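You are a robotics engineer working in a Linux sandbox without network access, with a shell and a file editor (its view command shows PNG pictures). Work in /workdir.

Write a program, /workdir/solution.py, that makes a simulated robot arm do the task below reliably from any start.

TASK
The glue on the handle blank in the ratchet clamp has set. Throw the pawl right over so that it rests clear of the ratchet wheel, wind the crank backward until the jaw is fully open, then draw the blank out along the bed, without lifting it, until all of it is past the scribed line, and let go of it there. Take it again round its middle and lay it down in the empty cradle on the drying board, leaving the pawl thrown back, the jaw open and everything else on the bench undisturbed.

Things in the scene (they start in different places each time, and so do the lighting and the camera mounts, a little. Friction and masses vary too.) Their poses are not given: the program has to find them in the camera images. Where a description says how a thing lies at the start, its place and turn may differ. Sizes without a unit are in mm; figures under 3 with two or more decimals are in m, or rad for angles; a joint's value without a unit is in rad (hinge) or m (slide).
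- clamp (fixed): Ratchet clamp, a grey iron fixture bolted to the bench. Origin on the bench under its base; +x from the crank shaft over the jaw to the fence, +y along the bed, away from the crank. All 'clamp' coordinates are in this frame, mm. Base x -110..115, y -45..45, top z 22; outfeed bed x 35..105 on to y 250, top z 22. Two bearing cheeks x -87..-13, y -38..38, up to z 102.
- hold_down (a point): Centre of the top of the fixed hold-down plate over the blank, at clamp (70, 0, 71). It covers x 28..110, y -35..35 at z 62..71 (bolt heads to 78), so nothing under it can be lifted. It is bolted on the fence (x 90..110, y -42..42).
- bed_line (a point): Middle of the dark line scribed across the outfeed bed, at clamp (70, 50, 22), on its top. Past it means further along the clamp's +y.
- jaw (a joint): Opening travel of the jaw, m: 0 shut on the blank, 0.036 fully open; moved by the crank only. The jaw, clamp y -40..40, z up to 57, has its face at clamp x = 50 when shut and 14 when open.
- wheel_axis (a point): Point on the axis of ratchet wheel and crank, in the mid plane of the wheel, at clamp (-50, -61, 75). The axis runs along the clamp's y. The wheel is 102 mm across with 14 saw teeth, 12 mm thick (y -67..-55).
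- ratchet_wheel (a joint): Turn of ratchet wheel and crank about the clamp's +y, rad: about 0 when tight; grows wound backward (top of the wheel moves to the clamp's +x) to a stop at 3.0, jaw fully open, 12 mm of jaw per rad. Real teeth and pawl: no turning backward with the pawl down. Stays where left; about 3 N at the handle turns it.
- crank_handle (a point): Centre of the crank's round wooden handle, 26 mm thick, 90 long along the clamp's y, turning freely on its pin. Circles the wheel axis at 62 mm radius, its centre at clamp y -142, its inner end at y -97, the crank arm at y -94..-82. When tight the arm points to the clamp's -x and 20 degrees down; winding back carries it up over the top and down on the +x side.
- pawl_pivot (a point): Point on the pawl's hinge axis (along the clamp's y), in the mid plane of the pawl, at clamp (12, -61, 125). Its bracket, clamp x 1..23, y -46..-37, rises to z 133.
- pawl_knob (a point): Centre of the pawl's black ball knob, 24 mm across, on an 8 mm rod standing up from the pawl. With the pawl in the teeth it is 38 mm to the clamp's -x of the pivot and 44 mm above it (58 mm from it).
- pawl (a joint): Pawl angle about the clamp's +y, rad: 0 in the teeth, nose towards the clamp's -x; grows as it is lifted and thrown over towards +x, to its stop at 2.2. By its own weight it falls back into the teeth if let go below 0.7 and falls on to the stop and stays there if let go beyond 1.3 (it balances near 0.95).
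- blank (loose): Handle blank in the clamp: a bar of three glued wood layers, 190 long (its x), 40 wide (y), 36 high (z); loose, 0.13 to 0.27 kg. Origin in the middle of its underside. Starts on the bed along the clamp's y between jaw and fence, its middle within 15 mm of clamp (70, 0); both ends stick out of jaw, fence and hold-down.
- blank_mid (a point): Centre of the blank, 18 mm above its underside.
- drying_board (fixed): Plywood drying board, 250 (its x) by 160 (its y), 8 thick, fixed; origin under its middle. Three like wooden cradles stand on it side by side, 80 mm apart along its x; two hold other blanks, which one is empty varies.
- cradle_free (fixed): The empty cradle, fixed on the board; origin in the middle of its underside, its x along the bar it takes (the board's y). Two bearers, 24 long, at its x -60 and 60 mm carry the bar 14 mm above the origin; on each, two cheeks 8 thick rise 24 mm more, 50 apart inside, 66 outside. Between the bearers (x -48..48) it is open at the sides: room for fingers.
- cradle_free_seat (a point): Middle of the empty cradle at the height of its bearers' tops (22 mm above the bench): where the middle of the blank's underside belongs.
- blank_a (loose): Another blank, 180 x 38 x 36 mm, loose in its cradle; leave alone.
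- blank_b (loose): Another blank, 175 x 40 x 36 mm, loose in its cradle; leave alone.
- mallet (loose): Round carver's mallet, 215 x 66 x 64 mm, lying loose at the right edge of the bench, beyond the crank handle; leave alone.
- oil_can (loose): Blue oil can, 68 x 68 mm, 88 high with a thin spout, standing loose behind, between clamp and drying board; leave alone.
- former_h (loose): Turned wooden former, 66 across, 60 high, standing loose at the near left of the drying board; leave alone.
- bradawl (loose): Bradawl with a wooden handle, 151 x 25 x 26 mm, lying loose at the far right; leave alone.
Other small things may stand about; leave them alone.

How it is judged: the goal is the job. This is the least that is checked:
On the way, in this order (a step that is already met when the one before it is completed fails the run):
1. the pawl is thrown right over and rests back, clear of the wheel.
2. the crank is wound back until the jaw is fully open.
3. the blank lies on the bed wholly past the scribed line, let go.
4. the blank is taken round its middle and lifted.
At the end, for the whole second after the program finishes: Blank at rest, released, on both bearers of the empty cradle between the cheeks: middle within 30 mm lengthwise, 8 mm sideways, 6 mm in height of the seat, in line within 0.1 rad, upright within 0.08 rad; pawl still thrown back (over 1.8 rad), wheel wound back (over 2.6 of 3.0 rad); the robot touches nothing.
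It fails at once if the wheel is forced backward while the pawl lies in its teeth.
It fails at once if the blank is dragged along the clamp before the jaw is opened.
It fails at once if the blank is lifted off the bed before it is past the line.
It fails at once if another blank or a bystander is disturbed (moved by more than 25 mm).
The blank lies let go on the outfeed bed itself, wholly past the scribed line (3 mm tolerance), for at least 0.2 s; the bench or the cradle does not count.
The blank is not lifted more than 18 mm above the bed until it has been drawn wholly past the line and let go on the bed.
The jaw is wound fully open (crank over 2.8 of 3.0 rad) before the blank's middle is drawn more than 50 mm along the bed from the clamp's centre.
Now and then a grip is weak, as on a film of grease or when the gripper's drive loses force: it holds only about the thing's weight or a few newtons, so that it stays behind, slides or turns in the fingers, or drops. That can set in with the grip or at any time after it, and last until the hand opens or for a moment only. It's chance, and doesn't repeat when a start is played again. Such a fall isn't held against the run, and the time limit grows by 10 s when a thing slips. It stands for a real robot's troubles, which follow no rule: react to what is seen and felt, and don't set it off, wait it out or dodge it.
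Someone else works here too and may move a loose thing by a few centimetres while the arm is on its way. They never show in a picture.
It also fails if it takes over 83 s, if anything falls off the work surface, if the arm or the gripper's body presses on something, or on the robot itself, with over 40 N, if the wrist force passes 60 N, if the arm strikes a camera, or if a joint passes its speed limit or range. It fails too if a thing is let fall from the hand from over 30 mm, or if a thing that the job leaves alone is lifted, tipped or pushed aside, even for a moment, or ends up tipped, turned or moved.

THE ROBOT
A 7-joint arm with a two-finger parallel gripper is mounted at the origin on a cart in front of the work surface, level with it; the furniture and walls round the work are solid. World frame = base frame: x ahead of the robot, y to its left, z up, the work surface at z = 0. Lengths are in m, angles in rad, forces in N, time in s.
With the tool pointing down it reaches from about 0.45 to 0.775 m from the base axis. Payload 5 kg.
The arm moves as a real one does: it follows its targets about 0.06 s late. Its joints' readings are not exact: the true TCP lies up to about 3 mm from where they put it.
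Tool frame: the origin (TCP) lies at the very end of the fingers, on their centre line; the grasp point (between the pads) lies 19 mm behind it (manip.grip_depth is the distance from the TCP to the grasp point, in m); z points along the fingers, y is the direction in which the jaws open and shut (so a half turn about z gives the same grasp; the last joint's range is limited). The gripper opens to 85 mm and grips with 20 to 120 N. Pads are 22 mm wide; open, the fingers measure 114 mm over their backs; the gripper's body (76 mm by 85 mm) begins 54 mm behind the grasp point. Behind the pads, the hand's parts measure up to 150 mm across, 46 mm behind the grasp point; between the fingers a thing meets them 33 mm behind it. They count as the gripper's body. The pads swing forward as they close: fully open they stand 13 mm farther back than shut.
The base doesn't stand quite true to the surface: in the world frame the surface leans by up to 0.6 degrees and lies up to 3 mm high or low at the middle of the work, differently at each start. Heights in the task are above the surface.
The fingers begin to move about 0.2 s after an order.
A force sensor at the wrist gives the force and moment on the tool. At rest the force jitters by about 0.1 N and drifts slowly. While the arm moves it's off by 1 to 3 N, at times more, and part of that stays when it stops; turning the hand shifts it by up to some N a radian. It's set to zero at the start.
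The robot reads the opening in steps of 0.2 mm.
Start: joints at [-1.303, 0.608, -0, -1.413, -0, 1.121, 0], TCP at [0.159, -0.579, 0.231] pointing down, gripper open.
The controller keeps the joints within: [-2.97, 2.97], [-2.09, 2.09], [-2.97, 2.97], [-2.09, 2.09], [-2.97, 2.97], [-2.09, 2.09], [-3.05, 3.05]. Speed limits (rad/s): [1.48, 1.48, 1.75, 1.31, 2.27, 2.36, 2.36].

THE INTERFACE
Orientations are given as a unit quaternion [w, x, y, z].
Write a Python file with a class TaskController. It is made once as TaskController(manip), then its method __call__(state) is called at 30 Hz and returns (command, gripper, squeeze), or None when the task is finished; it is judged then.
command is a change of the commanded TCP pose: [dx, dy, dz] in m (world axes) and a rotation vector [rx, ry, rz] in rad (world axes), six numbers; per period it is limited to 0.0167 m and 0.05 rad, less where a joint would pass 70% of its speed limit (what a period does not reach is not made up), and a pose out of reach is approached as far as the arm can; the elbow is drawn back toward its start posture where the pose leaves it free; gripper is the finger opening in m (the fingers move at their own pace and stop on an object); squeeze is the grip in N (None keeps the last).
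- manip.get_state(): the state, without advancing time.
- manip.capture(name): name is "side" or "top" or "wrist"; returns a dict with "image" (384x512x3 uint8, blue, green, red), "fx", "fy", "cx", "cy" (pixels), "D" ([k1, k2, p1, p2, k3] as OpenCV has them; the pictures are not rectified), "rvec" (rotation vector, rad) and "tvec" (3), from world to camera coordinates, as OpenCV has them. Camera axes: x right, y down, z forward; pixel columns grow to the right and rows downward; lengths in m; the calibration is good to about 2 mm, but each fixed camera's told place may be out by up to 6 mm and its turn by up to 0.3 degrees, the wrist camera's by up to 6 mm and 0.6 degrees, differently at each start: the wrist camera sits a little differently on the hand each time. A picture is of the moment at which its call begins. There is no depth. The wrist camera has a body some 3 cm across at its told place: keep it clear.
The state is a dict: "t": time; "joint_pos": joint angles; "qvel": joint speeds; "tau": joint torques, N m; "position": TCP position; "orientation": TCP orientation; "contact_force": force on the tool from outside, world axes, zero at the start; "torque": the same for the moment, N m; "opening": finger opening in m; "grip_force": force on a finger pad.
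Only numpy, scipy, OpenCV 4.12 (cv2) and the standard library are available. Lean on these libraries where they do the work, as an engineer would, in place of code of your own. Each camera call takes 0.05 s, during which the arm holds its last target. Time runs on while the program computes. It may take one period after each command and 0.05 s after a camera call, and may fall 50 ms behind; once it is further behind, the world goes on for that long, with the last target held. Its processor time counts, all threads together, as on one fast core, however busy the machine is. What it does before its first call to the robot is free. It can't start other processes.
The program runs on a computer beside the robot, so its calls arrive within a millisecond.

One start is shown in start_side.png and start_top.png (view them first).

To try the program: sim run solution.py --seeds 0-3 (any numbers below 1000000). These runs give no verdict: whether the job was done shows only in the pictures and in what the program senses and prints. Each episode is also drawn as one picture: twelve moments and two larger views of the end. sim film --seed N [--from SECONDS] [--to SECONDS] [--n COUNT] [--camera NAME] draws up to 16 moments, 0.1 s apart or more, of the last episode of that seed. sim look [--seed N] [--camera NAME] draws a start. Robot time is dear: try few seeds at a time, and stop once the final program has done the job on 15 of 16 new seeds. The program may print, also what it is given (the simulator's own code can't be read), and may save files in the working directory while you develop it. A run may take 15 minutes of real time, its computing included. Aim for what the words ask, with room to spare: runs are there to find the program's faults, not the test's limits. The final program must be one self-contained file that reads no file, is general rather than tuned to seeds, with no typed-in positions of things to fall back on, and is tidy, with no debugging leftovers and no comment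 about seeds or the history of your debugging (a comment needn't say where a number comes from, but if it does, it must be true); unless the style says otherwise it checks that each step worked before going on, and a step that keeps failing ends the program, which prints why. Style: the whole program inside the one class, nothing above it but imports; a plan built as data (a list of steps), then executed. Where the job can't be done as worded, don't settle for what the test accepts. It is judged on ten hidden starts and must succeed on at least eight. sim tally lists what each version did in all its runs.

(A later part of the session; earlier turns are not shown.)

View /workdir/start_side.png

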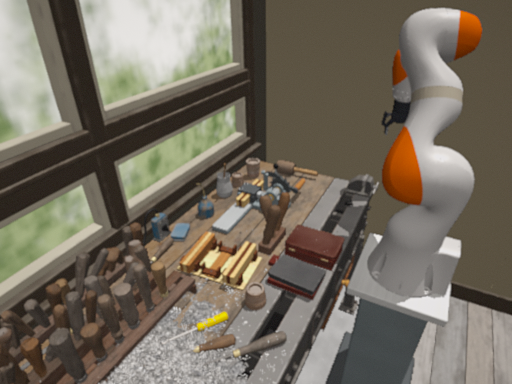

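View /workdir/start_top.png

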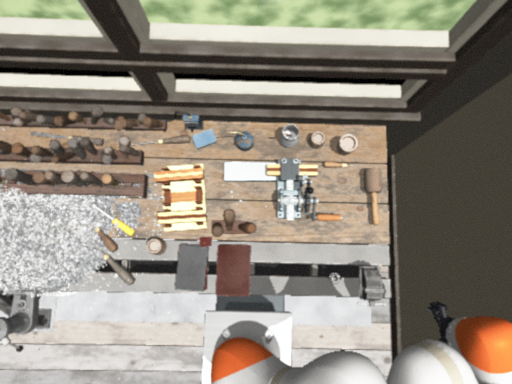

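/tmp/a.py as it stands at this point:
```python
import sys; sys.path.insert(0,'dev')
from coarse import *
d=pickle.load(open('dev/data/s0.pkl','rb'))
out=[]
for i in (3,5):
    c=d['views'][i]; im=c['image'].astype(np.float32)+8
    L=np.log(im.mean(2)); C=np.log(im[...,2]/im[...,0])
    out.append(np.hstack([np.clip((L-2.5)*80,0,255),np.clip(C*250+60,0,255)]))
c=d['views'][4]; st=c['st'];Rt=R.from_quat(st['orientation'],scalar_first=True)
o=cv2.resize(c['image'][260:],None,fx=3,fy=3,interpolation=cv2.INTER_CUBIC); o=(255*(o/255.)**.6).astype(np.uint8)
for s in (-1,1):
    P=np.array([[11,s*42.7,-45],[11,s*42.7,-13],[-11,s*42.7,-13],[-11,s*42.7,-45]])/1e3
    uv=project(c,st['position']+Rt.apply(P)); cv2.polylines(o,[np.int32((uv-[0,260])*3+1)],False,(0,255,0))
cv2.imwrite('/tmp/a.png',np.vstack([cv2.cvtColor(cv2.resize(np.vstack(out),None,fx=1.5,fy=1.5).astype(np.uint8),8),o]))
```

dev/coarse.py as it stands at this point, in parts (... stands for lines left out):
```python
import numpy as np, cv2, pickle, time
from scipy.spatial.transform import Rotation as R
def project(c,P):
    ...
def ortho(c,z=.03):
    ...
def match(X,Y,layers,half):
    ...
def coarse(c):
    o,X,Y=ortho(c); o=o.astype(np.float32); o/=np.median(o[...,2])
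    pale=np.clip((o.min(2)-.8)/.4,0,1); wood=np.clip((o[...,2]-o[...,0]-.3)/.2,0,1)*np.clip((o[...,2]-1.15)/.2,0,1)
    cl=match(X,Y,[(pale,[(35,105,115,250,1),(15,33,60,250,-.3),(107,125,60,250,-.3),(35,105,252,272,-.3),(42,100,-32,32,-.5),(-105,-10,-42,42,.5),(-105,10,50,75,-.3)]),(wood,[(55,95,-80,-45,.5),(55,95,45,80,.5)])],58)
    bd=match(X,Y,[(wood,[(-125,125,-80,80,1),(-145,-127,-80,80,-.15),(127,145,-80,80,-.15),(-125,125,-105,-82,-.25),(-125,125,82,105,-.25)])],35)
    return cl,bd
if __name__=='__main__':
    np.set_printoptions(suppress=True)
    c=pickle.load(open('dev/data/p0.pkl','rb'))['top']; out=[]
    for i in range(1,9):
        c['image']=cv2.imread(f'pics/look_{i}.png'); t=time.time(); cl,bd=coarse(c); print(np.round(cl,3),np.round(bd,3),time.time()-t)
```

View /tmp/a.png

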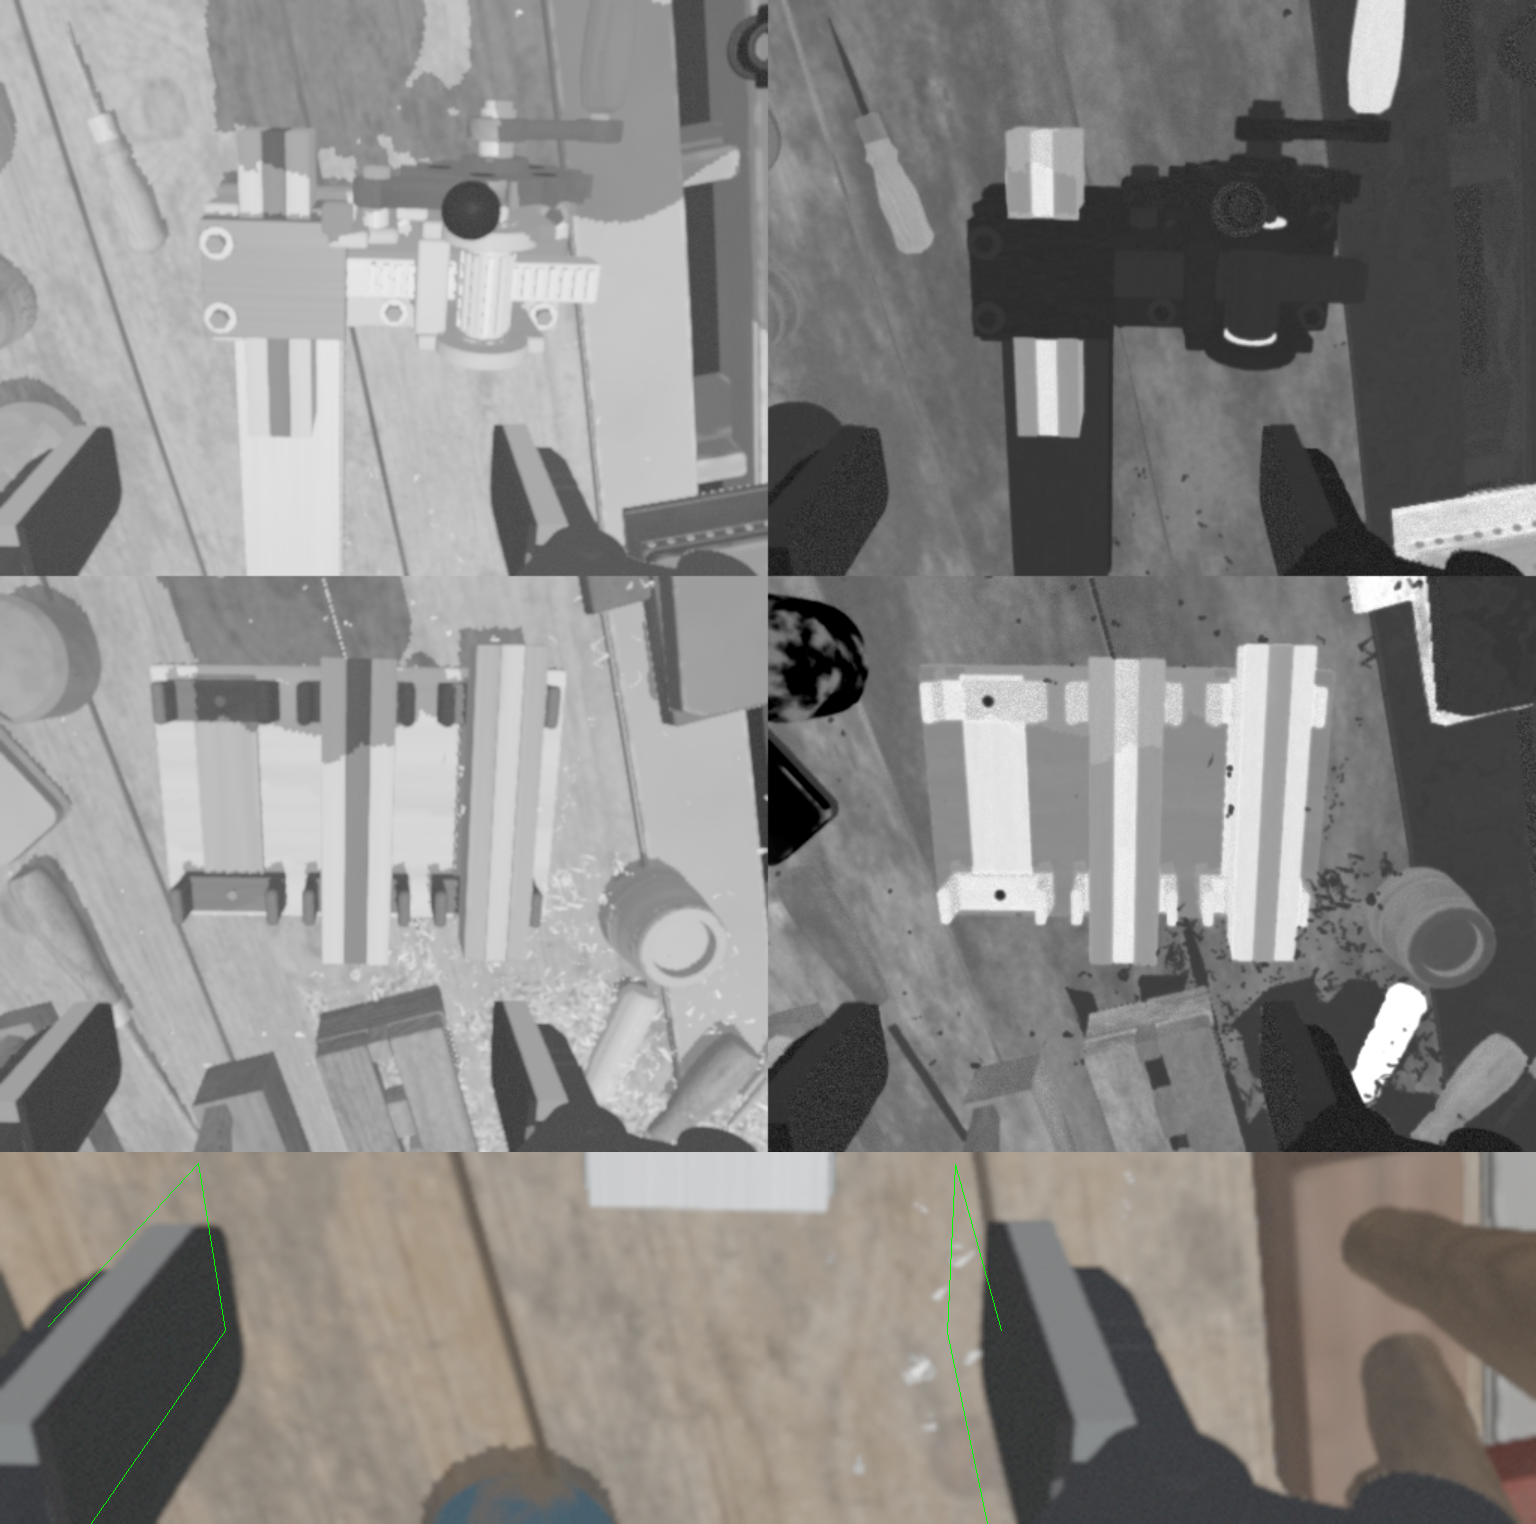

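```bash
cd /workdir; cat > solution.py <<'E'
import cv2
import numpy as np
from scipy.optimize import least_squares
from scipy.spatial.transform import Rotation


class TaskController:
    """Frees the blank from the ratchet clamp and lays it in the empty cradle.

    A pose is [x, y, z, roll, pitch, yaw] in the world (m, rad). The frames of clamp, cradle and
    blank all have y along the blank and z up; points in these frames are written in mm.
    Whatever moves the arm is a generator that yields once a control period.
    """

    RATE = 30
    TRIES = 4
    TRAVEL_HEIGHT = 0.24
    WIDE_OPEN = 0.085

    # Hand pointing down, with the jaws across the blank (camera to -y) or along it (camera to +x).
    ACROSS = Rotation.from_euler("xz", [np.pi, -np.pi / 2])
    ALONG = Rotation.from_euler("x", np.pi)

    # The mechanism, in the clamp's frame.
    PAWL_PIVOT, KNOB_ARM, PAWL_STOP = (12, -61, 125), (-38, 0, 44), 2.2
    CRANK_AXIS, CRANK_ARM, CRANK_STOP = (-50, -142, 75), (-58.3, 0, -21.2), 3.0
    BED_X, BED_Z, LINE_Y, SEAT_Z = 70, 22, 50, 22
    HALF_LENGTH = 95

    # Edge models. A box is (x0, x1, y0, y1, top, depth, sides, brighter, warmer): the named sides
    # (lower case for the low one) are edges where the inside is brighter or warmer than the
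    # outside by the given sign. A ball is (centre, radius, brighter, warmer).
    CLAMP_BOXES = [
        (35, 105, 118, 250, 22, 0, "xXY", 1, 0),        # outfeed bed
        (52, 88, -35, 35, 71, 9, "yY", 0, -1),          # hold-down against the blank
        (63.3, 76.7, 45, 78, 58, 0, "xX", -0.5, 1),     # the clamped blank's dark layer
        (63.3, 76.7, -78, -45, 58, 0, "xX", -0.5, 1),
        (-10, 25, -45, 45, 22, 22, "Y", 0, -1),         # base
    ]
    CRADLE_BOXES = [
        (-20, 20, -42, 42, 12, 4, "xX", 0, 1),          # strip between the bearers
        (-33, 33, 52, 68, 46, 38, "xX", 0, 1),          # cheeks
        (-33, 33, -68, -52, 46, 38, "xX", 0, 1),
        (-18, 18, 48, 72, 22, 10, "yY", -1, 0),         # bearers
        (-18, 18, -72, -48, 22, 10, "yY", -1, 0),
    ]
    CRADLE_SCREWS = [((0, 60, 22), 3.5, 0, -1), ((0, -60, 22), 3.5, 0, -1)]
    BLANK_BOXES = [
        (-6.7, 6.7, -93, 93, 36, 0, "xX", -0.5, 1),     # dark middle layer
        (-20, 20, -95, 95, 36, 36, "xXyY", 0, 1),
    ]

    def __init__(self, manip):
        self.manip = manip
        self.mount = np.zeros(6)
        self.fixtures = {}
        self.sightings = []
        self.models = {
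            "clamp": self.edge_model(self.CLAMP_BOXES),
            "cradle": self.edge_model(self.CRADLE_BOXES, self.CRADLE_SCREWS),
            "blank": self.edge_model(self.BLANK_BOXES),
        }

    # ---------------------------------------------------------------- geometry

    @staticmethod
    def turn(pose):
        return Rotation.from_euler("xyz", pose[3:])

    def to_world(self, pose, mm):
        return pose[:3] + self.turn(pose).apply(np.asarray(mm, float) / 1000)

    def to_local(self, pose, point):
        return self.turn(pose).inv().apply(point - pose[:3]) * 1000

    # ---------------------------------------------------------------- vision

    @staticmethod
    def edge_model(boxes=(), balls=(), rods=()):
        """Edge samples, a row each: point, tangent, outward normal, depth, radius, contrast."""
        rows = []
        for x0, x1, y0, y1, top, depth, sides, *contrast in boxes:
            edges = {"x": ((x0, y0), (x0, y1), (-1, 0)), "X": ((x1, y0), (x1, y1), (1, 0)),
                     "y": ((x0, y0), (x1, y0), (0, -1)), "Y": ((x0, y1), (x1, y1), (0, 1))}
            for start, end, (nx, ny) in (edges[side] for side in sides):
                count = max(10, int(np.linalg.norm(np.subtract(end, start)) / 7))
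                for x, y in np.linspace(start, end, count + 2)[1:-1]:
                    rows.append([x, y, top, -ny, nx, 0, nx, ny, 0, depth, 0, *contrast])
        for centre, radius, *contrast in balls:
            for angle in np.linspace(0, 2 * np.pi, 16, endpoint=False):
                nx, ny = np.cos(angle), np.sin(angle)
                rows.append([*centre, -ny, nx, 0, nx, ny, 0, 0, radius, *contrast])
        for half_length, radius, *contrast in rods:
            for y in np.linspace(-half_length, half_length, 10):
                rows += [[0, y, 0, 0, nx, 0, nx, 0, 0, 0, radius, *contrast] for nx in (-1, 1)]
        return np.array(rows, float)

    @staticmethod
    def prepare(view, camera):
        """Adds brightness and warmth to a picture; shadows hardly show in the warmth."""
        image = view["image"].astype(np.float32) + 8
        view["brightness"] = np.log(image.mean(axis=2))
        view["warmth"] = np.log(image[..., 2] / image[..., 0])
        smooth = cv2.GaussianBlur(np.dstack([view["brightness"], 2 * view["warmth"]]), (0, 0), 1)
        view["gradient"] = np.dstack([cv2.Sobel(smooth, -1, 1, 0, scale=1 / 8),
                                      cv2.Sobel(smooth, -1, 0, 1, scale=1 / 8)])
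        view["K"] = np.array([[view["fx"], 0, view["cx"]], [0, view["fy"], view["cy"]], [0, 0, 1]])
        view["on_wrist"] = camera == "wrist"
        return view

    def extrinsics(self, view, mount=None):
        mount = (self.mount if mount is None else mount) * view["on_wrist"]
        return cv2.composeRT(np.ravel(view["rvec"]), np.ravel(view["tvec"]), mount[3:], mount[:3])[:2]

    def project(self, view, points, mount=None):
        rvec, tvec = self.extrinsics(view, mount)
        return cv2.projectPoints(points, rvec, tvec, view["K"], view["D"])[0][:, 0]

    def outline(self, view, model, pose):
        """The model's edge points as this view sees them, their pixels and their image normals."""
        rvec, tvec = self.extrinsics(view)
        eye = self.to_local(pose, -cv2.Rodrigues(rvec)[0].T @ tvec.ravel())
        points, tangents, outward = model[:, :3].copy(), model[:, 3:6], model[:, 6:9]
        rays = eye - points
        rays /= np.linalg.norm(rays, axis=1, keepdims=True)
        sideways = np.cross(tangents, rays)
        sideways /= np.linalg.norm(sideways, axis=1, keepdims=True)
        points[:, 2] -= model[:, 9] * (np.sum(rays * outward, axis=1) > 0)
        points += model[:, 10:11] * sideways
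        both = self.project(view, self.to_world(pose, np.vstack([points, points + tangents])))
        pixels, ahead = np.split(both, 2)
        normals = (ahead - pixels)[:, ::-1] * [-1, 1]
        return points, pixels, normals / np.linalg.norm(normals, axis=1, keepdims=True)

    @staticmethod
    def edge_strength(view, model, pixels, normals):
        """The contrast of the expected sign at pixels[sample, trial]."""
        gradient = cv2.remap(view["gradient"], pixels.astype(np.float32), None, cv2.INTER_LINEAR)
        weights = -np.hstack([model[:, 11:] * normals[:, :1], model[:, 11:] * normals[:, 1:]])
        return np.einsum("stc,sc->st", gradient, weights.astype(np.float32))

    def search(self, view, model, poses, reach):
        """The best fitting of the poses, each also tried shifted level by up to reach."""
        steps = np.arange(-reach, reach + 1e-6, 0.002)
        shifts = np.stack(np.meshgrid(steps, steps), axis=-1).reshape(-1, 2)
        best_score, best_pose = -np.inf, None
        for pose in poses:
            points, pixels, normals = self.outline(view, model, pose)
            world = self.to_world(pose, points)
            slopes = np.stack([self.project(view, world + step) - pixels
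                               for step in np.eye(3)[:2] * 0.01], axis=1) / 0.01
            strength = self.edge_strength(view, model, pixels[:, None] + shifts @ slopes, normals)
            scores = np.tanh(strength / 0.08).mean(axis=0)
            if scores.max() > best_score:
                best_score = scores.max()
                best_pose = pose + np.r_[shifts[scores.argmax()], np.zeros(4)]
        return best_pose

    def trace(self, view, model, pose, reach):
        """Edges found within reach (px) of the outline, and which samples were in view and found."""
        points, pixels, normals = self.outline(view, model, pose)
        offsets = np.arange(-reach, reach + 0.1, 0.25)
        across = pixels[:, None] + offsets[:, None] * normals[:, None]
        strength = self.edge_strength(view, model, across, normals)
        peak, height = strength.argmax(axis=1), strength.max(axis=1)
        in_view = np.all((pixels > reach + 1) & (pixels < np.array([510, 382]) - reach), axis=1)
        found = in_view & (height > 0.03) & (peak > 0) & (peak < len(offsets) - 1)
        near = (np.abs(offsets - offsets[peak, None]) < 2) & (strength > 0.7 * height[:, None])
        weights = (near * (strength - 0.7 * height[:, None]))[found]
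        edges = pixels[found] + normals[found] * (weights @ offsets / weights.sum(axis=1))[:, None]
        return (points[found], edges, normals[found]), in_view, found

    def misfit(self, view, match, pose, mount=None):
        points, edges, normals = match
        pixels = self.project(view, self.to_world(pose, points), mount)
        return np.sum((pixels - edges) * normals, axis=1)

    def fit(self, view, model, guess, spread):
        """Refines a pose on the edges; also gives the share of the edges in view that agree."""
        pose = guess
        for reach in (6, 4, 3):
            match, in_view, found = self.trace(view, model, pose, reach)
            if found.sum() < 8:
                return pose, None, 0.0
            result = least_squares(
                lambda x: np.r_[self.misfit(view, match, guess + x * spread), x],
                (pose - guess) / spread, loss="soft_l1", ftol=1e-3, max_nfev=10)
            pose = guess + result.x * spread
        agreeing = np.abs(self.misfit(view, match, pose)) < 1.5
        return pose, tuple(part[agreeing] for part in match), agreeing.sum() / in_view.sum()

    def sight_fixture(self, view, name, reach, swing):
        """Finds a fixture in a wrist picture and adds the sighting to the calibration."""
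        model = self.models[name]
        turns = np.arange(-swing, swing + 1e-6, 0.02)
        poses = self.fixtures[name] + np.outer(turns, [0, 0, 0, 0, 0, 1])
        guess = self.search(view, model, poses, reach)
        pose, match, share = self.fit(view, model, guess, [0.01, 0.01, 0.005, 0.01, 0.01, 0.05])
        if share < 0.55:
            raise RuntimeError(f"the {name} is not to be seen ({share:.0%} of its edges found)")
        self.fixtures[name] = pose
        self.sightings.append((name, view, match))
        self.calibrate()
        return share

    def calibrate(self):
        """Fits the wrist camera's mount and the fixtures' poses to all the sightings together."""
        names = sorted({name for name, _, _ in self.sightings})
        mount_spread = np.array([0.004, 0.004, 0.004, 0.006, 0.006, 0.006])
        level_spread = np.array([0.003, 0.006, 0.006])

        def residuals(x):
            mount, poses = x[:6], dict(zip(names, x[6:].reshape(-1, 6)))
            edges = [self.misfit(view, match, poses[name], mount) / 2
                     for name, view, match in self.sightings]
            level = [pose[2:5] / level_spread for pose in poses.values()]
            return np.concatenate(edges + level + [mount / mount_spread])

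        start = np.concatenate([self.mount] + [self.fixtures[name] for name in names])
        x = least_squares(residuals, start, method="lm", ftol=1e-3).x
        self.mount = x[:6]
        self.fixtures.update(zip(names, x[6:].reshape(-1, 6)))

    def plan_view(self, view, xs, ys, height):
        """The picture resampled on a level grid of world points, and the grid."""
        grid = np.dstack(np.broadcast_arrays(xs[None, :], ys[:, None], height))
        pixels = self.project(view, grid.reshape(-1, 3)).reshape(len(ys), len(xs), 2)
        image = cv2.remap(view["image"], pixels.astype(np.float32), None, cv2.INTER_LINEAR)
        return image.astype(np.float32), grid

    @staticmethod
    def match_template(grid, layers, yaws):
        """The pose at which weighted patches (x0, x1, y0, y1, weight) best fit their layers."""
        step = (grid[0, 1, 0] - grid[0, 0, 0]) * 1000
        half = int(max(np.abs(patches).max() for _, patches in layers) * 1.15 / step) + 1
        u, v = np.meshgrid(*[np.arange(-half, half + 1) * step] * 2)
        best_score, best_pose = -np.inf, None
        for yaw in yaws:
            x, y = u * np.cos(yaw) + v * np.sin(yaw), v * np.cos(yaw) - u * np.sin(yaw)
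            scores = 0
            for layer, patches in layers:
                kernel = np.zeros(u.shape, np.float32)
                for x0, x1, y0, y1, weight in patches:
                    inside = (x >= x0) & (x < x1) & (y >= y0) & (y < y1)
                    kernel[inside] += weight / inside.sum()
                scores = scores + cv2.filter2D(layer, -1, kernel, borderType=cv2.BORDER_CONSTANT)
            _, score, _, (column, row) = cv2.minMaxLoc(scores)
            if score > best_score:
                best_score, best_pose = score, np.r_[grid[row, column, :2], 0, 0, 0, yaw]
        return best_pose, best_score

    def rough_fixtures(self, view):
        image, grid = self.plan_view(view, np.arange(0.3, 0.9, 0.005), np.arange(-0.6, 0.6, 0.005), 0.03)
        blue, red = image[..., 0], image[..., 2]
        bench = float(np.median(red))
        metal = np.clip((image.min(axis=2) / bench - 0.8) / 0.4, 0, 1)
        wood = np.clip((red - blue - 25) / 20, 0, 1) * np.clip((red - (bench + 255) / 2 + 5) / 25, 0, 1)
        yaws = np.arange(-0.8, 0.81, 0.05)
        clamp = self.match_template(grid, [
            (metal, [(35, 105, 115, 250, 1), (15, 33, 60, 250, -0.3), (107, 125, 60, 250, -0.3),
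                     (35, 105, 252, 272, -0.3), (42, 100, -32, 32, -0.5),
                     (-105, -10, -42, 42, 0.5), (-105, 10, 50, 75, -0.3)]),
            (wood, [(55, 95, -80, -45, 0.5), (55, 95, 45, 80, 0.5)])], yaws)
        cradle = self.match_template(grid, [
            (wood, [(-42, 42, -46, 46, 1.5), (-32, 32, 50, 70, -0.5), (-32, 32, -70, -50, -0.5)])], yaws)
        return clamp, cradle
E
cat > dev/vis.py <<'E'
import sys,pickle,time,cv2,numpy as np
sys.path.insert(0,'/workdir'); from solution import TaskController as T
np.set_printoptions(precision=4,suppress=True,linewidth=170)
def draw(t,v,model,pose,k=1.8):
    o=cv2.resize(v['image'],None,fx=k,fy=k,interpolation=cv2.INTER_CUBIC)
    _,px,n=t.outline(v,model,pose); _,iv,f=t.trace(v,model,pose,3)
    for p,g,i in zip(px,f,iv):
        if i: cv2.circle(o,tuple(np.int32((p+.5)*k*8-4)),12,(0,255,0) if g else (0,0,255),-1,cv2.LINE_AA,3)
    return o
def sheet(ims,path,n=2):
    ims=ims+[ims[0]*0]*(-len(ims)%n)
    cv2.imwrite(path,np.vstack([np.hstack(ims[i:i+n]) for i in range(0,len(ims),n)]))
E
cat > /tmp/a.py <<'E'
import sys; sys.path.insert(0,'dev')
from vis import *
d=pickle.load(open('dev/data/s0.pkl','rb')); t=T(None)
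V=[t.prepare(v,v['name']) for v in d['views']]
for i in range(8,0,-1):
    v=dict(V[0]); v['image']=cv2.imread(f'pics/look_{i}.png'); t0=time.time(); a,b=t.rough_fixtures(v); print(i-1,a,b,time.time()-t0)
t.fixtures=dict(clamp=a[0],cradle=b[0]); ims=[]
seq=[(3,'clamp'),(2,'clamp'),(8,'clamp'),(4,'clamp'),(5,'cradle'),(6,'cradle'),(7,'cradle')]
for i,n in seq:
    t0=time.time(); s=t.sight_fixture(V[i],n,.026,.12); print(i,n,round(s,2),t.fixtures[n],t.mount,round(time.time()-t0,2))
for (n,v,m) in t.sightings:
    print(np.std(t.misfit(v,m,t.fixtures[n]))); ims.append(draw(t,v,t.models[n],t.fixtures[n]))
sheet(ims[:3]+ims[4:],'/tmp/a.png')
E
python3 /tmp/a.py
```

```text
7 (array([ 0.585, -0.16 ,  0.   ,  0.   ,  0.   , -0.1  ]), 1.7478077411651611) (array([ 0.535,  0.325,  0.   ,  0.   ,  0.   , -0.15 ]), 1.092254877090454) 0.40321803092956543
6 (array([ 0.585, -0.195,  0.   ,  0.   ,  0.   , -0.1  ]), 1.5853753089904785) (array([0.52, 0.26, 0.  , 0.  , 0.  , 0.1 ]), 1.2757072448730469) 0.3321051597595215
5 (array([ 0.605, -0.18 ,  0.   ,  0.   ,  0.   , -0.1  ]), 1.5648834705352783) (array([ 0.655,  0.26 ,  0.   ,  0.   ,  0.   , -0.2  ]), 0.9939960241317749) 0.43419384956359863
4 (array([ 0.595, -0.13 ,  0.   ,  0.   ,  0.   , -0.15 ]), 1.873093843460083) (array([ 0.55 ,  0.295,  0.   ,  0.   ,  0.   , -0.05 ]), 0.8457902669906616) 0.42903995513916016
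3 (array([ 0.555, -0.195,  0.   ,  0.   ,  0.   ,  0.   ]), 1.7867743968963623) (array([ 0.535,  0.265,  0.   ,  0.   ,  0.   , -0.1  ]), 1.1132673025131226) 0.2523627281188965
2 (array([ 0.64, -0.18,  0.  ,  0.  ,  0.  , -0.15]), 1.8339736461639404) (array([ 0.59,  0.28,  0.  ,  0.  ,  0.  , -0.2 ]), 1.0338118076324463) 0.24166226387023926
1 (array([ 0.57 , -0.175,  0.   ,  0.   ,  0.   ,  0.15 ]), 1.7647614479064941) (array([ 0.63,  0.29,  0.  ,  0.  ,  0.  , -0.1 ]), 1.3891856670379639) 0.2551460266113281
0 (array([ 0.53, -0.23,  0.  ,  0.  ,  0.  , -0.2 ]), 1.829265832901001) (array([ 0.66 ,  0.235,  0.   ,  0.   ,  0.   , -0.25 ]), 1.4160481691360474) 0.27368688583374023
3 clamp 0.99 [ 0.5237 -0.2277  0.0006  0.0012 -0.0013 -0.2278] [ 0.      0.0003 -0.001  -0.0014 -0.0012 -0.0004] 0.07
2 clamp 1.0 [ 0.5245 -0.2318  0.0007  0.0032 -0.0002 -0.2274] [ 0.0023  0.0032 -0.0003 -0.0034 -0.0026 -0.0013] 0.09
8 clamp 1.0 [ 0.5241 -0.2319  0.0007  0.0031  0.0015 -0.2217] [ 0.003   0.0033 -0.0002 -0.0033 -0.0057  0.0034] 0.07
4 clamp 1.0 [ 0.5239 -0.232   0.0011  0.0038  0.0013 -0.2153] [ 0.0044  0.0031 -0.001  -0.0042 -0.0091  0.0086] 0.08
5 cradle 0.99 [ 0.6565  0.2354 -0.0007  0.0044 -0.0036 -0.2834] [ 0.0048  0.0024 -0.0006 -0.0057 -0.01    0.0081] 0.14
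6 cradle 0.99 [ 0.6555  0.2349  0.0006  0.0026 -0.0053 -0.2836] [ 0.0055  0.0023 -0.0009 -0.0068 -0.0121  0.0074] 0.1
7 cradle 0.99 [ 0.6557  0.2349  0.0003  0.0028 -0.0093 -0.2838] [ 0.0054  0.002  -0.0006 -0.0075 -0.012   0.0077] 0.11
0.5841878309858849
0.5114417457299304
0.5651557732641606
0.5278292962764627
0.5857769364842262
0.7286342815558965
0.5771386974656418
```

View /tmp/a.png

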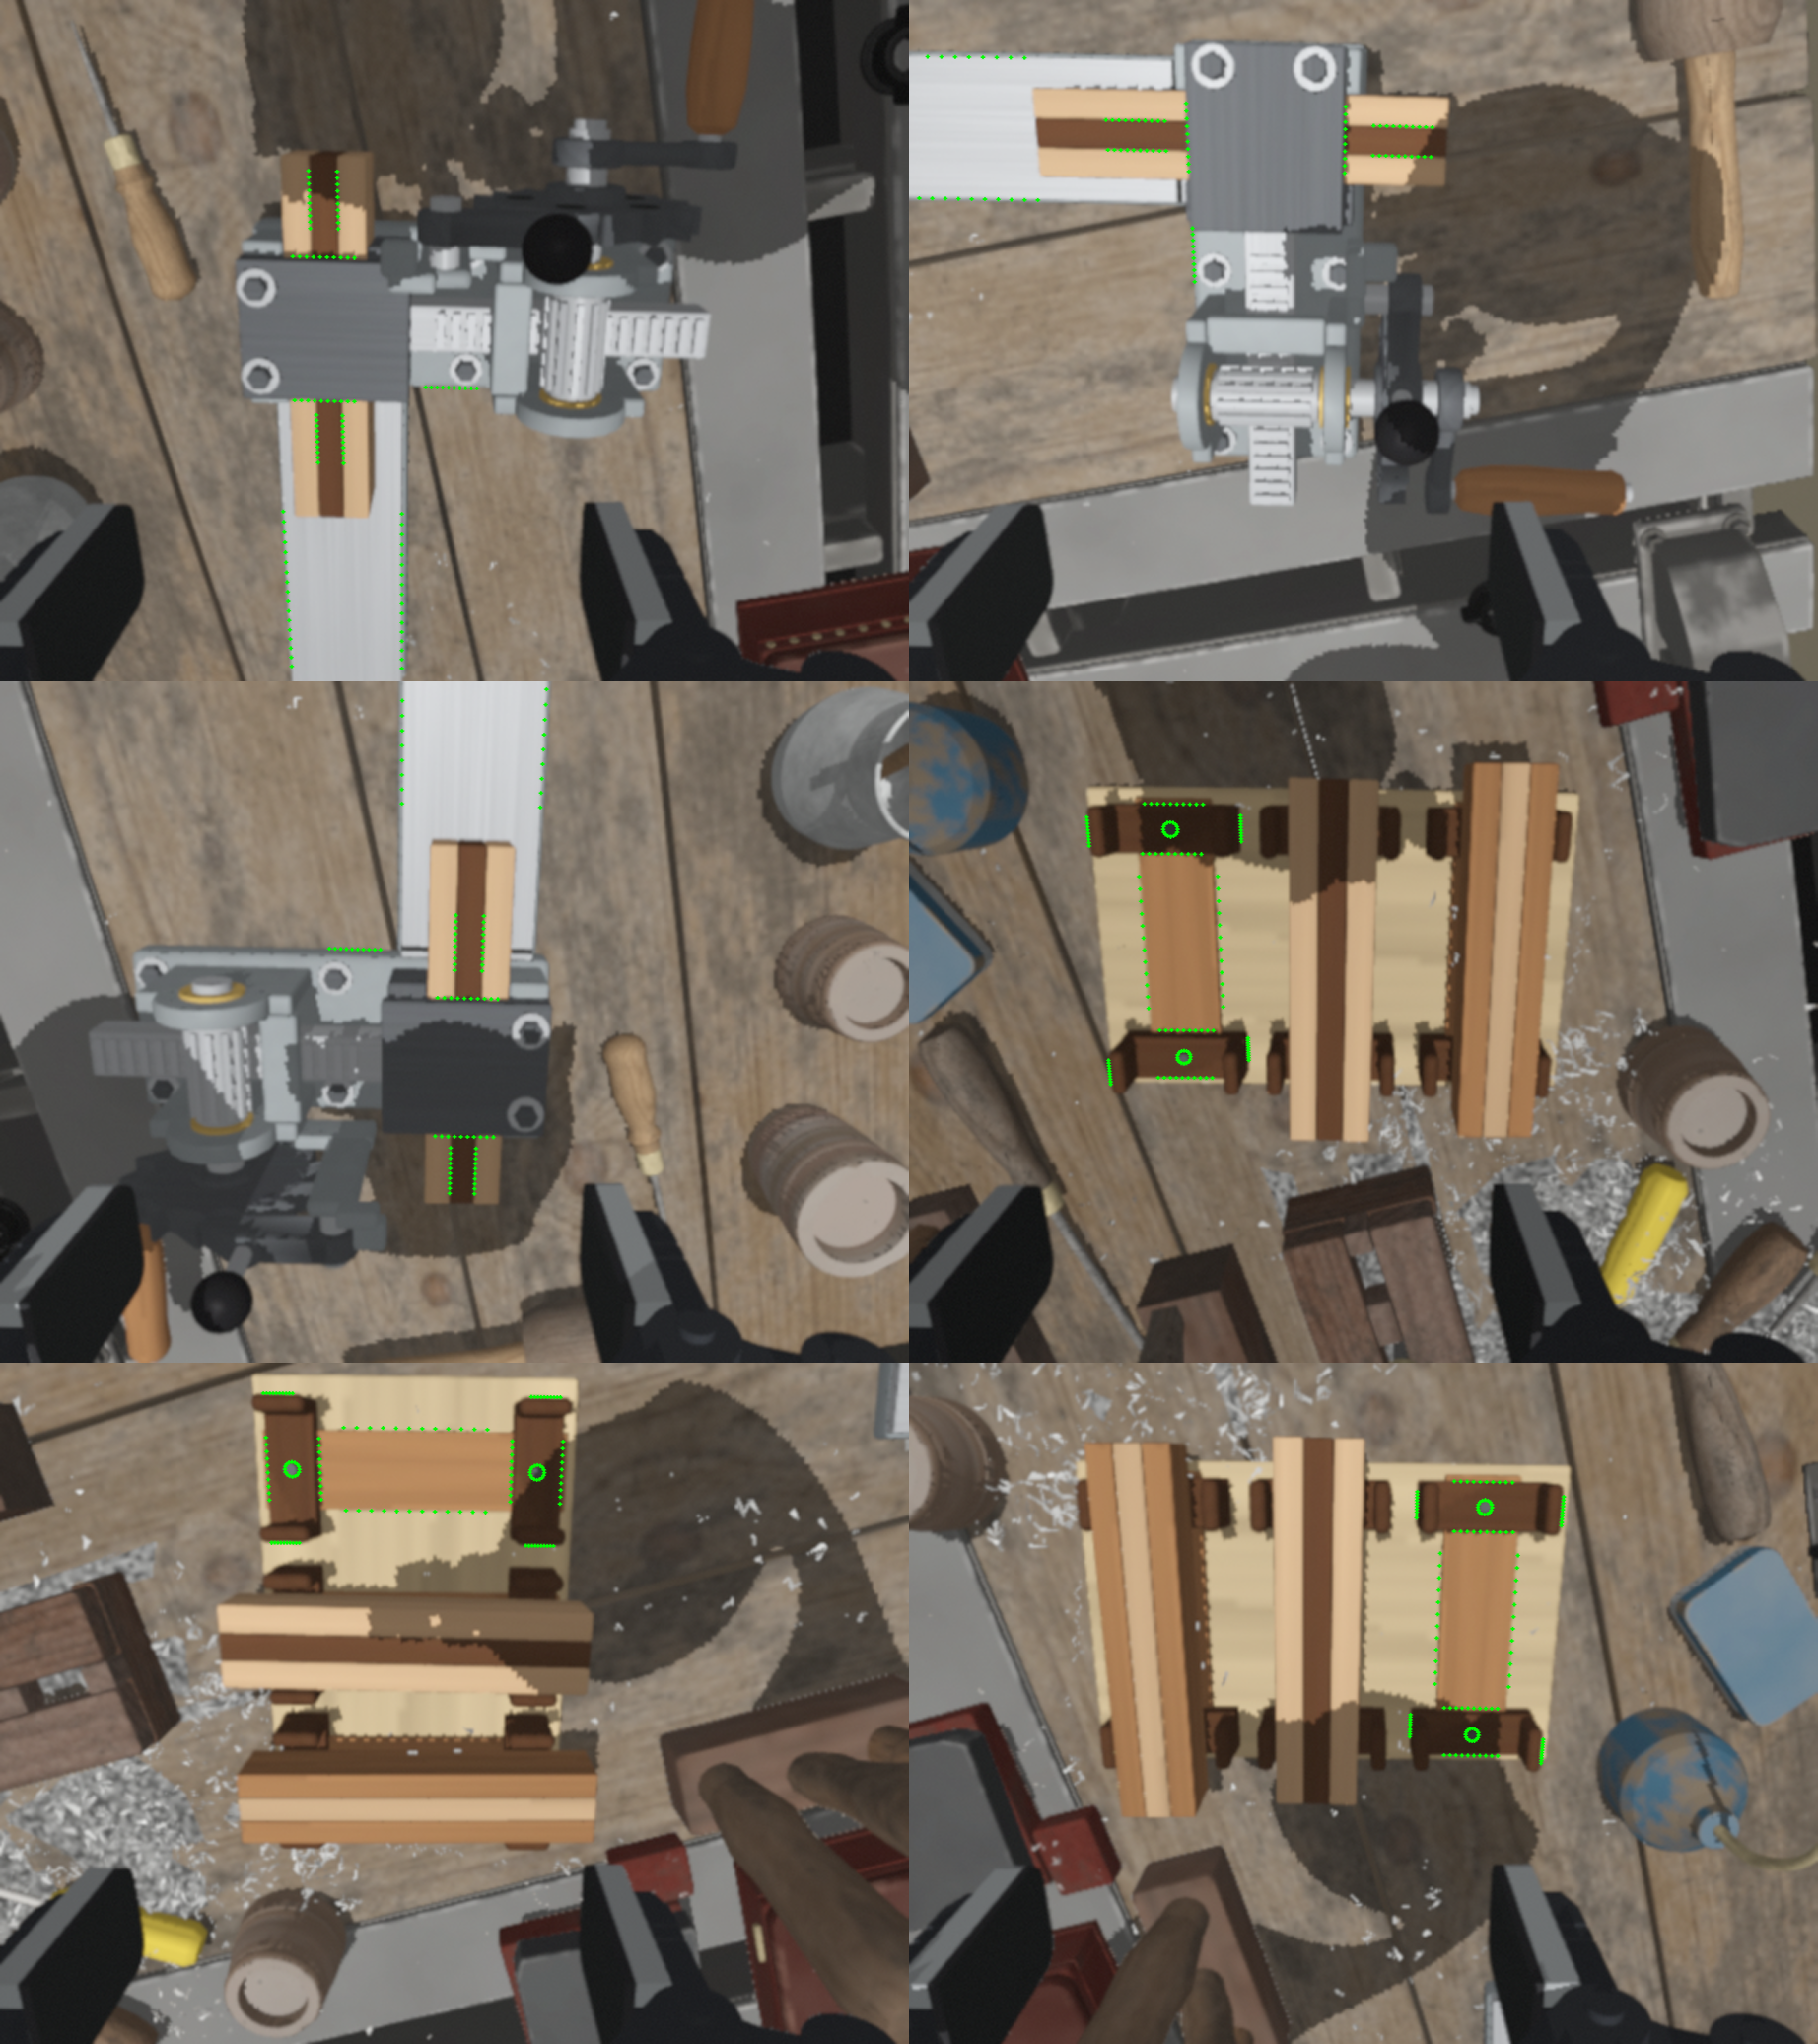

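```bash
cd /workdir; for s in $(seq 8 31); do sim look --seed $s --camera top >/dev/null; done
python3 - <<'E'
s=open('solution.py').read()
i=s.index('    def rough_fixtures')
s=s[:i]+'''    def rough_fixtures(self, view):
        image, grid = self.plan_view(view, np.arange(0.3, 0.9, 0.005), np.arange(-0.6, 0.6, 0.005), 0.03)
        blue, red = image[..., 0], image[..., 2]
        bench = float(np.median(red))
        metal = np.clip((image.min(axis=2) / bench - 0.8) / 0.4, 0, 1)
        wood = np.clip((red - blue - 15) / 20, 0, 1) * np.clip((red - bench) / (250 - bench), 0, 1)
        warmth = np.clip(np.log((red + 8) / (blue + 8)), 0, 0.8)
        yaws = np.arange(-0.8, 0.81, 0.05)
        clamp = self.match_template(grid, [
            (metal, [(35, 105, 115, 250, 1), (15, 33, 60, 250, -0.3), (107, 125, 60, 250, -0.3),
                     (35, 105, 252, 272, -0.3), (42, 100, -32, 32, -0.5),
                     (-105, -10, -42, 42, 0.5), (-105, 10, 50, 75, -0.3)]),
            (wood, [(55, 95, -80, -45, 0.5), (55, 95, 45, 80, 0.5)])], yaws)
        cradle = self.match_template(grid, [
            (wood, [(-42, 42, -46, 46, 1.5), (-32, 32, 50, 70, -0.5), (-32, 32, -70, -50, -0.5)]),
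            (warmth, [(-18, 18, -70, 70, 2), (24, 42, -44, 44, -1), (-42, -24, -44, 44, -1)])], yaws)
        return clamp, cradle
'''
open('solution.py','w').write(s)
E
cat > /tmp/b.py <<'E'
import sys; sys.path.insert(0,'dev')
from vis import *
d=pickle.load(open('dev/data/s0.pkl','rb')); t=T(None)
V=[t.prepare(v,v['name']) for v in d['views']]; ims=[]
for i in list(range(1,9))+list(range(10,34)):
    v=dict(V[0]); v['image']=cv2.imread(f'pics/look_{i}.png'); a,b=t.rough_fixtures(v); print(i,a[0][[0,1,5]],round(a[1],2),b[0][[0,1,5]],round(b[1],2))
    o=cv2.resize(v['image'],None,fx=2,fy=2)
    for n,p in (('clamp',a[0]),('cradle',b[0])):
        for q in t.outline(v,t.models[n],p)[1]: o[int(q[1]*2+1),int(q[0]*2+1)]=(255,0,0)
    ims.append(o[250:510,280:760])
sheet(ims,'/tmp/b.png',4)
E
python3 /tmp/b.py
cat >> /tmp/a.py <<'E'
c=t.fixtures['clamp']
knob=t.edge_model(balls=[((0,0,0),12,-1,0)]); han=t.edge_model(rods=[(30,13,0,1)])
for i in (2,3,8,4):
    v=V[i]
    for nm,m,p in (('knob',knob,(-26,-61,169)),('handle',han,(-108.3,-142,53.8)),('blank',t.models['blank'],(70,8,22))):
        g=np.r_[t.to_world(c,p),c[3:]]; g=t.search(v,m,[g],.014)
        po,ma,sh=t.fit(v,m,g,[.01,.01,.002,.003,.003,.01]); print(i,nm,t.to_local(c,po[:3]).round(1),round(sh,2))
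E
python3 /tmp/a.py | tail -12
```

View /tmp/b.png

```text
1 [ 0.53 -0.23 -0.2 ] 1.86 [ 0.655  0.235 -0.25 ] 2.0
2 [ 0.57  -0.175  0.15 ] 1.78 [ 0.63  0.29 -0.05] 2.21
3 [ 0.64 -0.18 -0.15] 1.87 [ 0.59  0.28 -0.2 ] 2.17
4 [ 0.555 -0.19   0.   ] 1.81 [0.535 0.265 0.   ] 1.97
5 [ 0.595 -0.13  -0.15 ] 1.95 [ 0.575  0.295 -0.05 ] 1.89
6 [ 0.605 -0.18  -0.1  ] 1.74 [ 0.65  0.26 -0.2 ] 2.23
7 [ 0.585 -0.195 -0.1  ] 1.63 [0.52 0.26 0.  ] 2.06
8 [ 0.585 -0.16  -0.1  ] 1.78 [ 0.535  0.325 -0.15 ] 2.15
10 [ 0.615 -0.155  0.1  ] 1.87 [ 0.52  0.27 -0.15] 2.36
11 [ 0.565 -0.175  0.05 ] 1.84 [ 0.595  0.255 -0.25 ] 1.92
12 [ 0.61 -0.15 -0.15] 1.79 [ 0.66   0.295 -0.15 ] 2.12
13 [ 0.55  -0.205 -0.2  ] 1.76 [ 0.555  0.295 -0.1  ] 1.7
14 [ 0.56 -0.09 -0.2 ] 1.8 [ 0.525  0.285 -0.05 ] 1.99
15 [ 0.635 -0.16  -0.1  ] 1.88 [0.6  0.27 0.05] 2.1
16 [ 0.595 -0.205  0.15 ] 1.78 [ 0.475  0.295 -0.25 ] 2.1
17 [ 0.62  -0.185  0.15 ] 1.66 [ 0.53  0.28 -0.1 ] 2.18
18 [ 0.63 -0.17 -0.1 ] 1.79 [0.52  0.265 0.   ] 2.25
19 [ 0.605 -0.205 -0.05 ] 1.86 [0.515 0.26  0.   ] 1.8
20 [ 0.56  -0.185 -0.15 ] 1.8 [0.66 0.27 0.  ] 2.13
21 [ 0.58  -0.175 -0.15 ] 1.8 [ 0.66   0.265 -0.1  ] 2.15
22 [ 0.525 -0.115  0.   ] 1.57 [ 0.575  0.315 -0.15 ] 1.85
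23 [ 0.52 -0.21 -0.2 ] 1.66 [0.655 0.295 0.   ] 2.02
24 [ 0.555 -0.165  0.   ] 1.71 [ 0.63   0.255 -0.25 ] 1.97
25 [ 0.58 -0.17 -0.2 ] 1.71 [ 0.53   0.305 -0.15 ] 1.66
26 [ 0.525 -0.14  -0.05 ] 1.68 [ 0.69   0.255 -0.15 ] 2.14
27 [ 0.59 -0.16 -0.1 ] 1.73 [0.61  0.275 0.1  ] 1.26
28 [ 0.59 -0.19  0.05] 1.69 [ 0.655  0.265 -0.15 ] 2.04
29 [ 0.61 -0.12 -0.1 ] 1.84 [ 0.545  0.285 -0.2  ] 2.14
30 [ 0.57  -0.115 -0.2  ] 1.67 [0.595 0.295 0.05 ] 2.06
31 [ 0.585 -0.125 -0.1  ] 1.87 [0.57  0.265 0.   ] 2.25
32 [ 0.535 -0.17   0.   ] 1.66 [0.68 0.27 0.  ] 2.04
33 [ 0.6  -0.19 -0.05] 1.61 [0.515 0.265 0.1  ] 2.18
2 knob [-28.1 -60.8 166.7] 1.0
2 handle [-111.7 -136.5   52.6] 0.7
2 blank [70.2 12.7 21.6] 0.67
3 knob [-26.9 -59.5 165.2] 1.0
3 handle [-111.8 -130.3   53.7] 0.81
3 blank [70.5 12.9 20. ] 0.64
8 knob [-27.6 -64.4 164.8] 1.0
8 handle [-112.2 -156.8   52.5] 0.55
8 blank [70.2 12.  19.4] 0.67
4 knob [-36.7 -77.7 169.1] 0.0
4 handle [-119.  -158.7   53.9] 0.0
4 blank [69.9 12.1 21.4] 0.96
```

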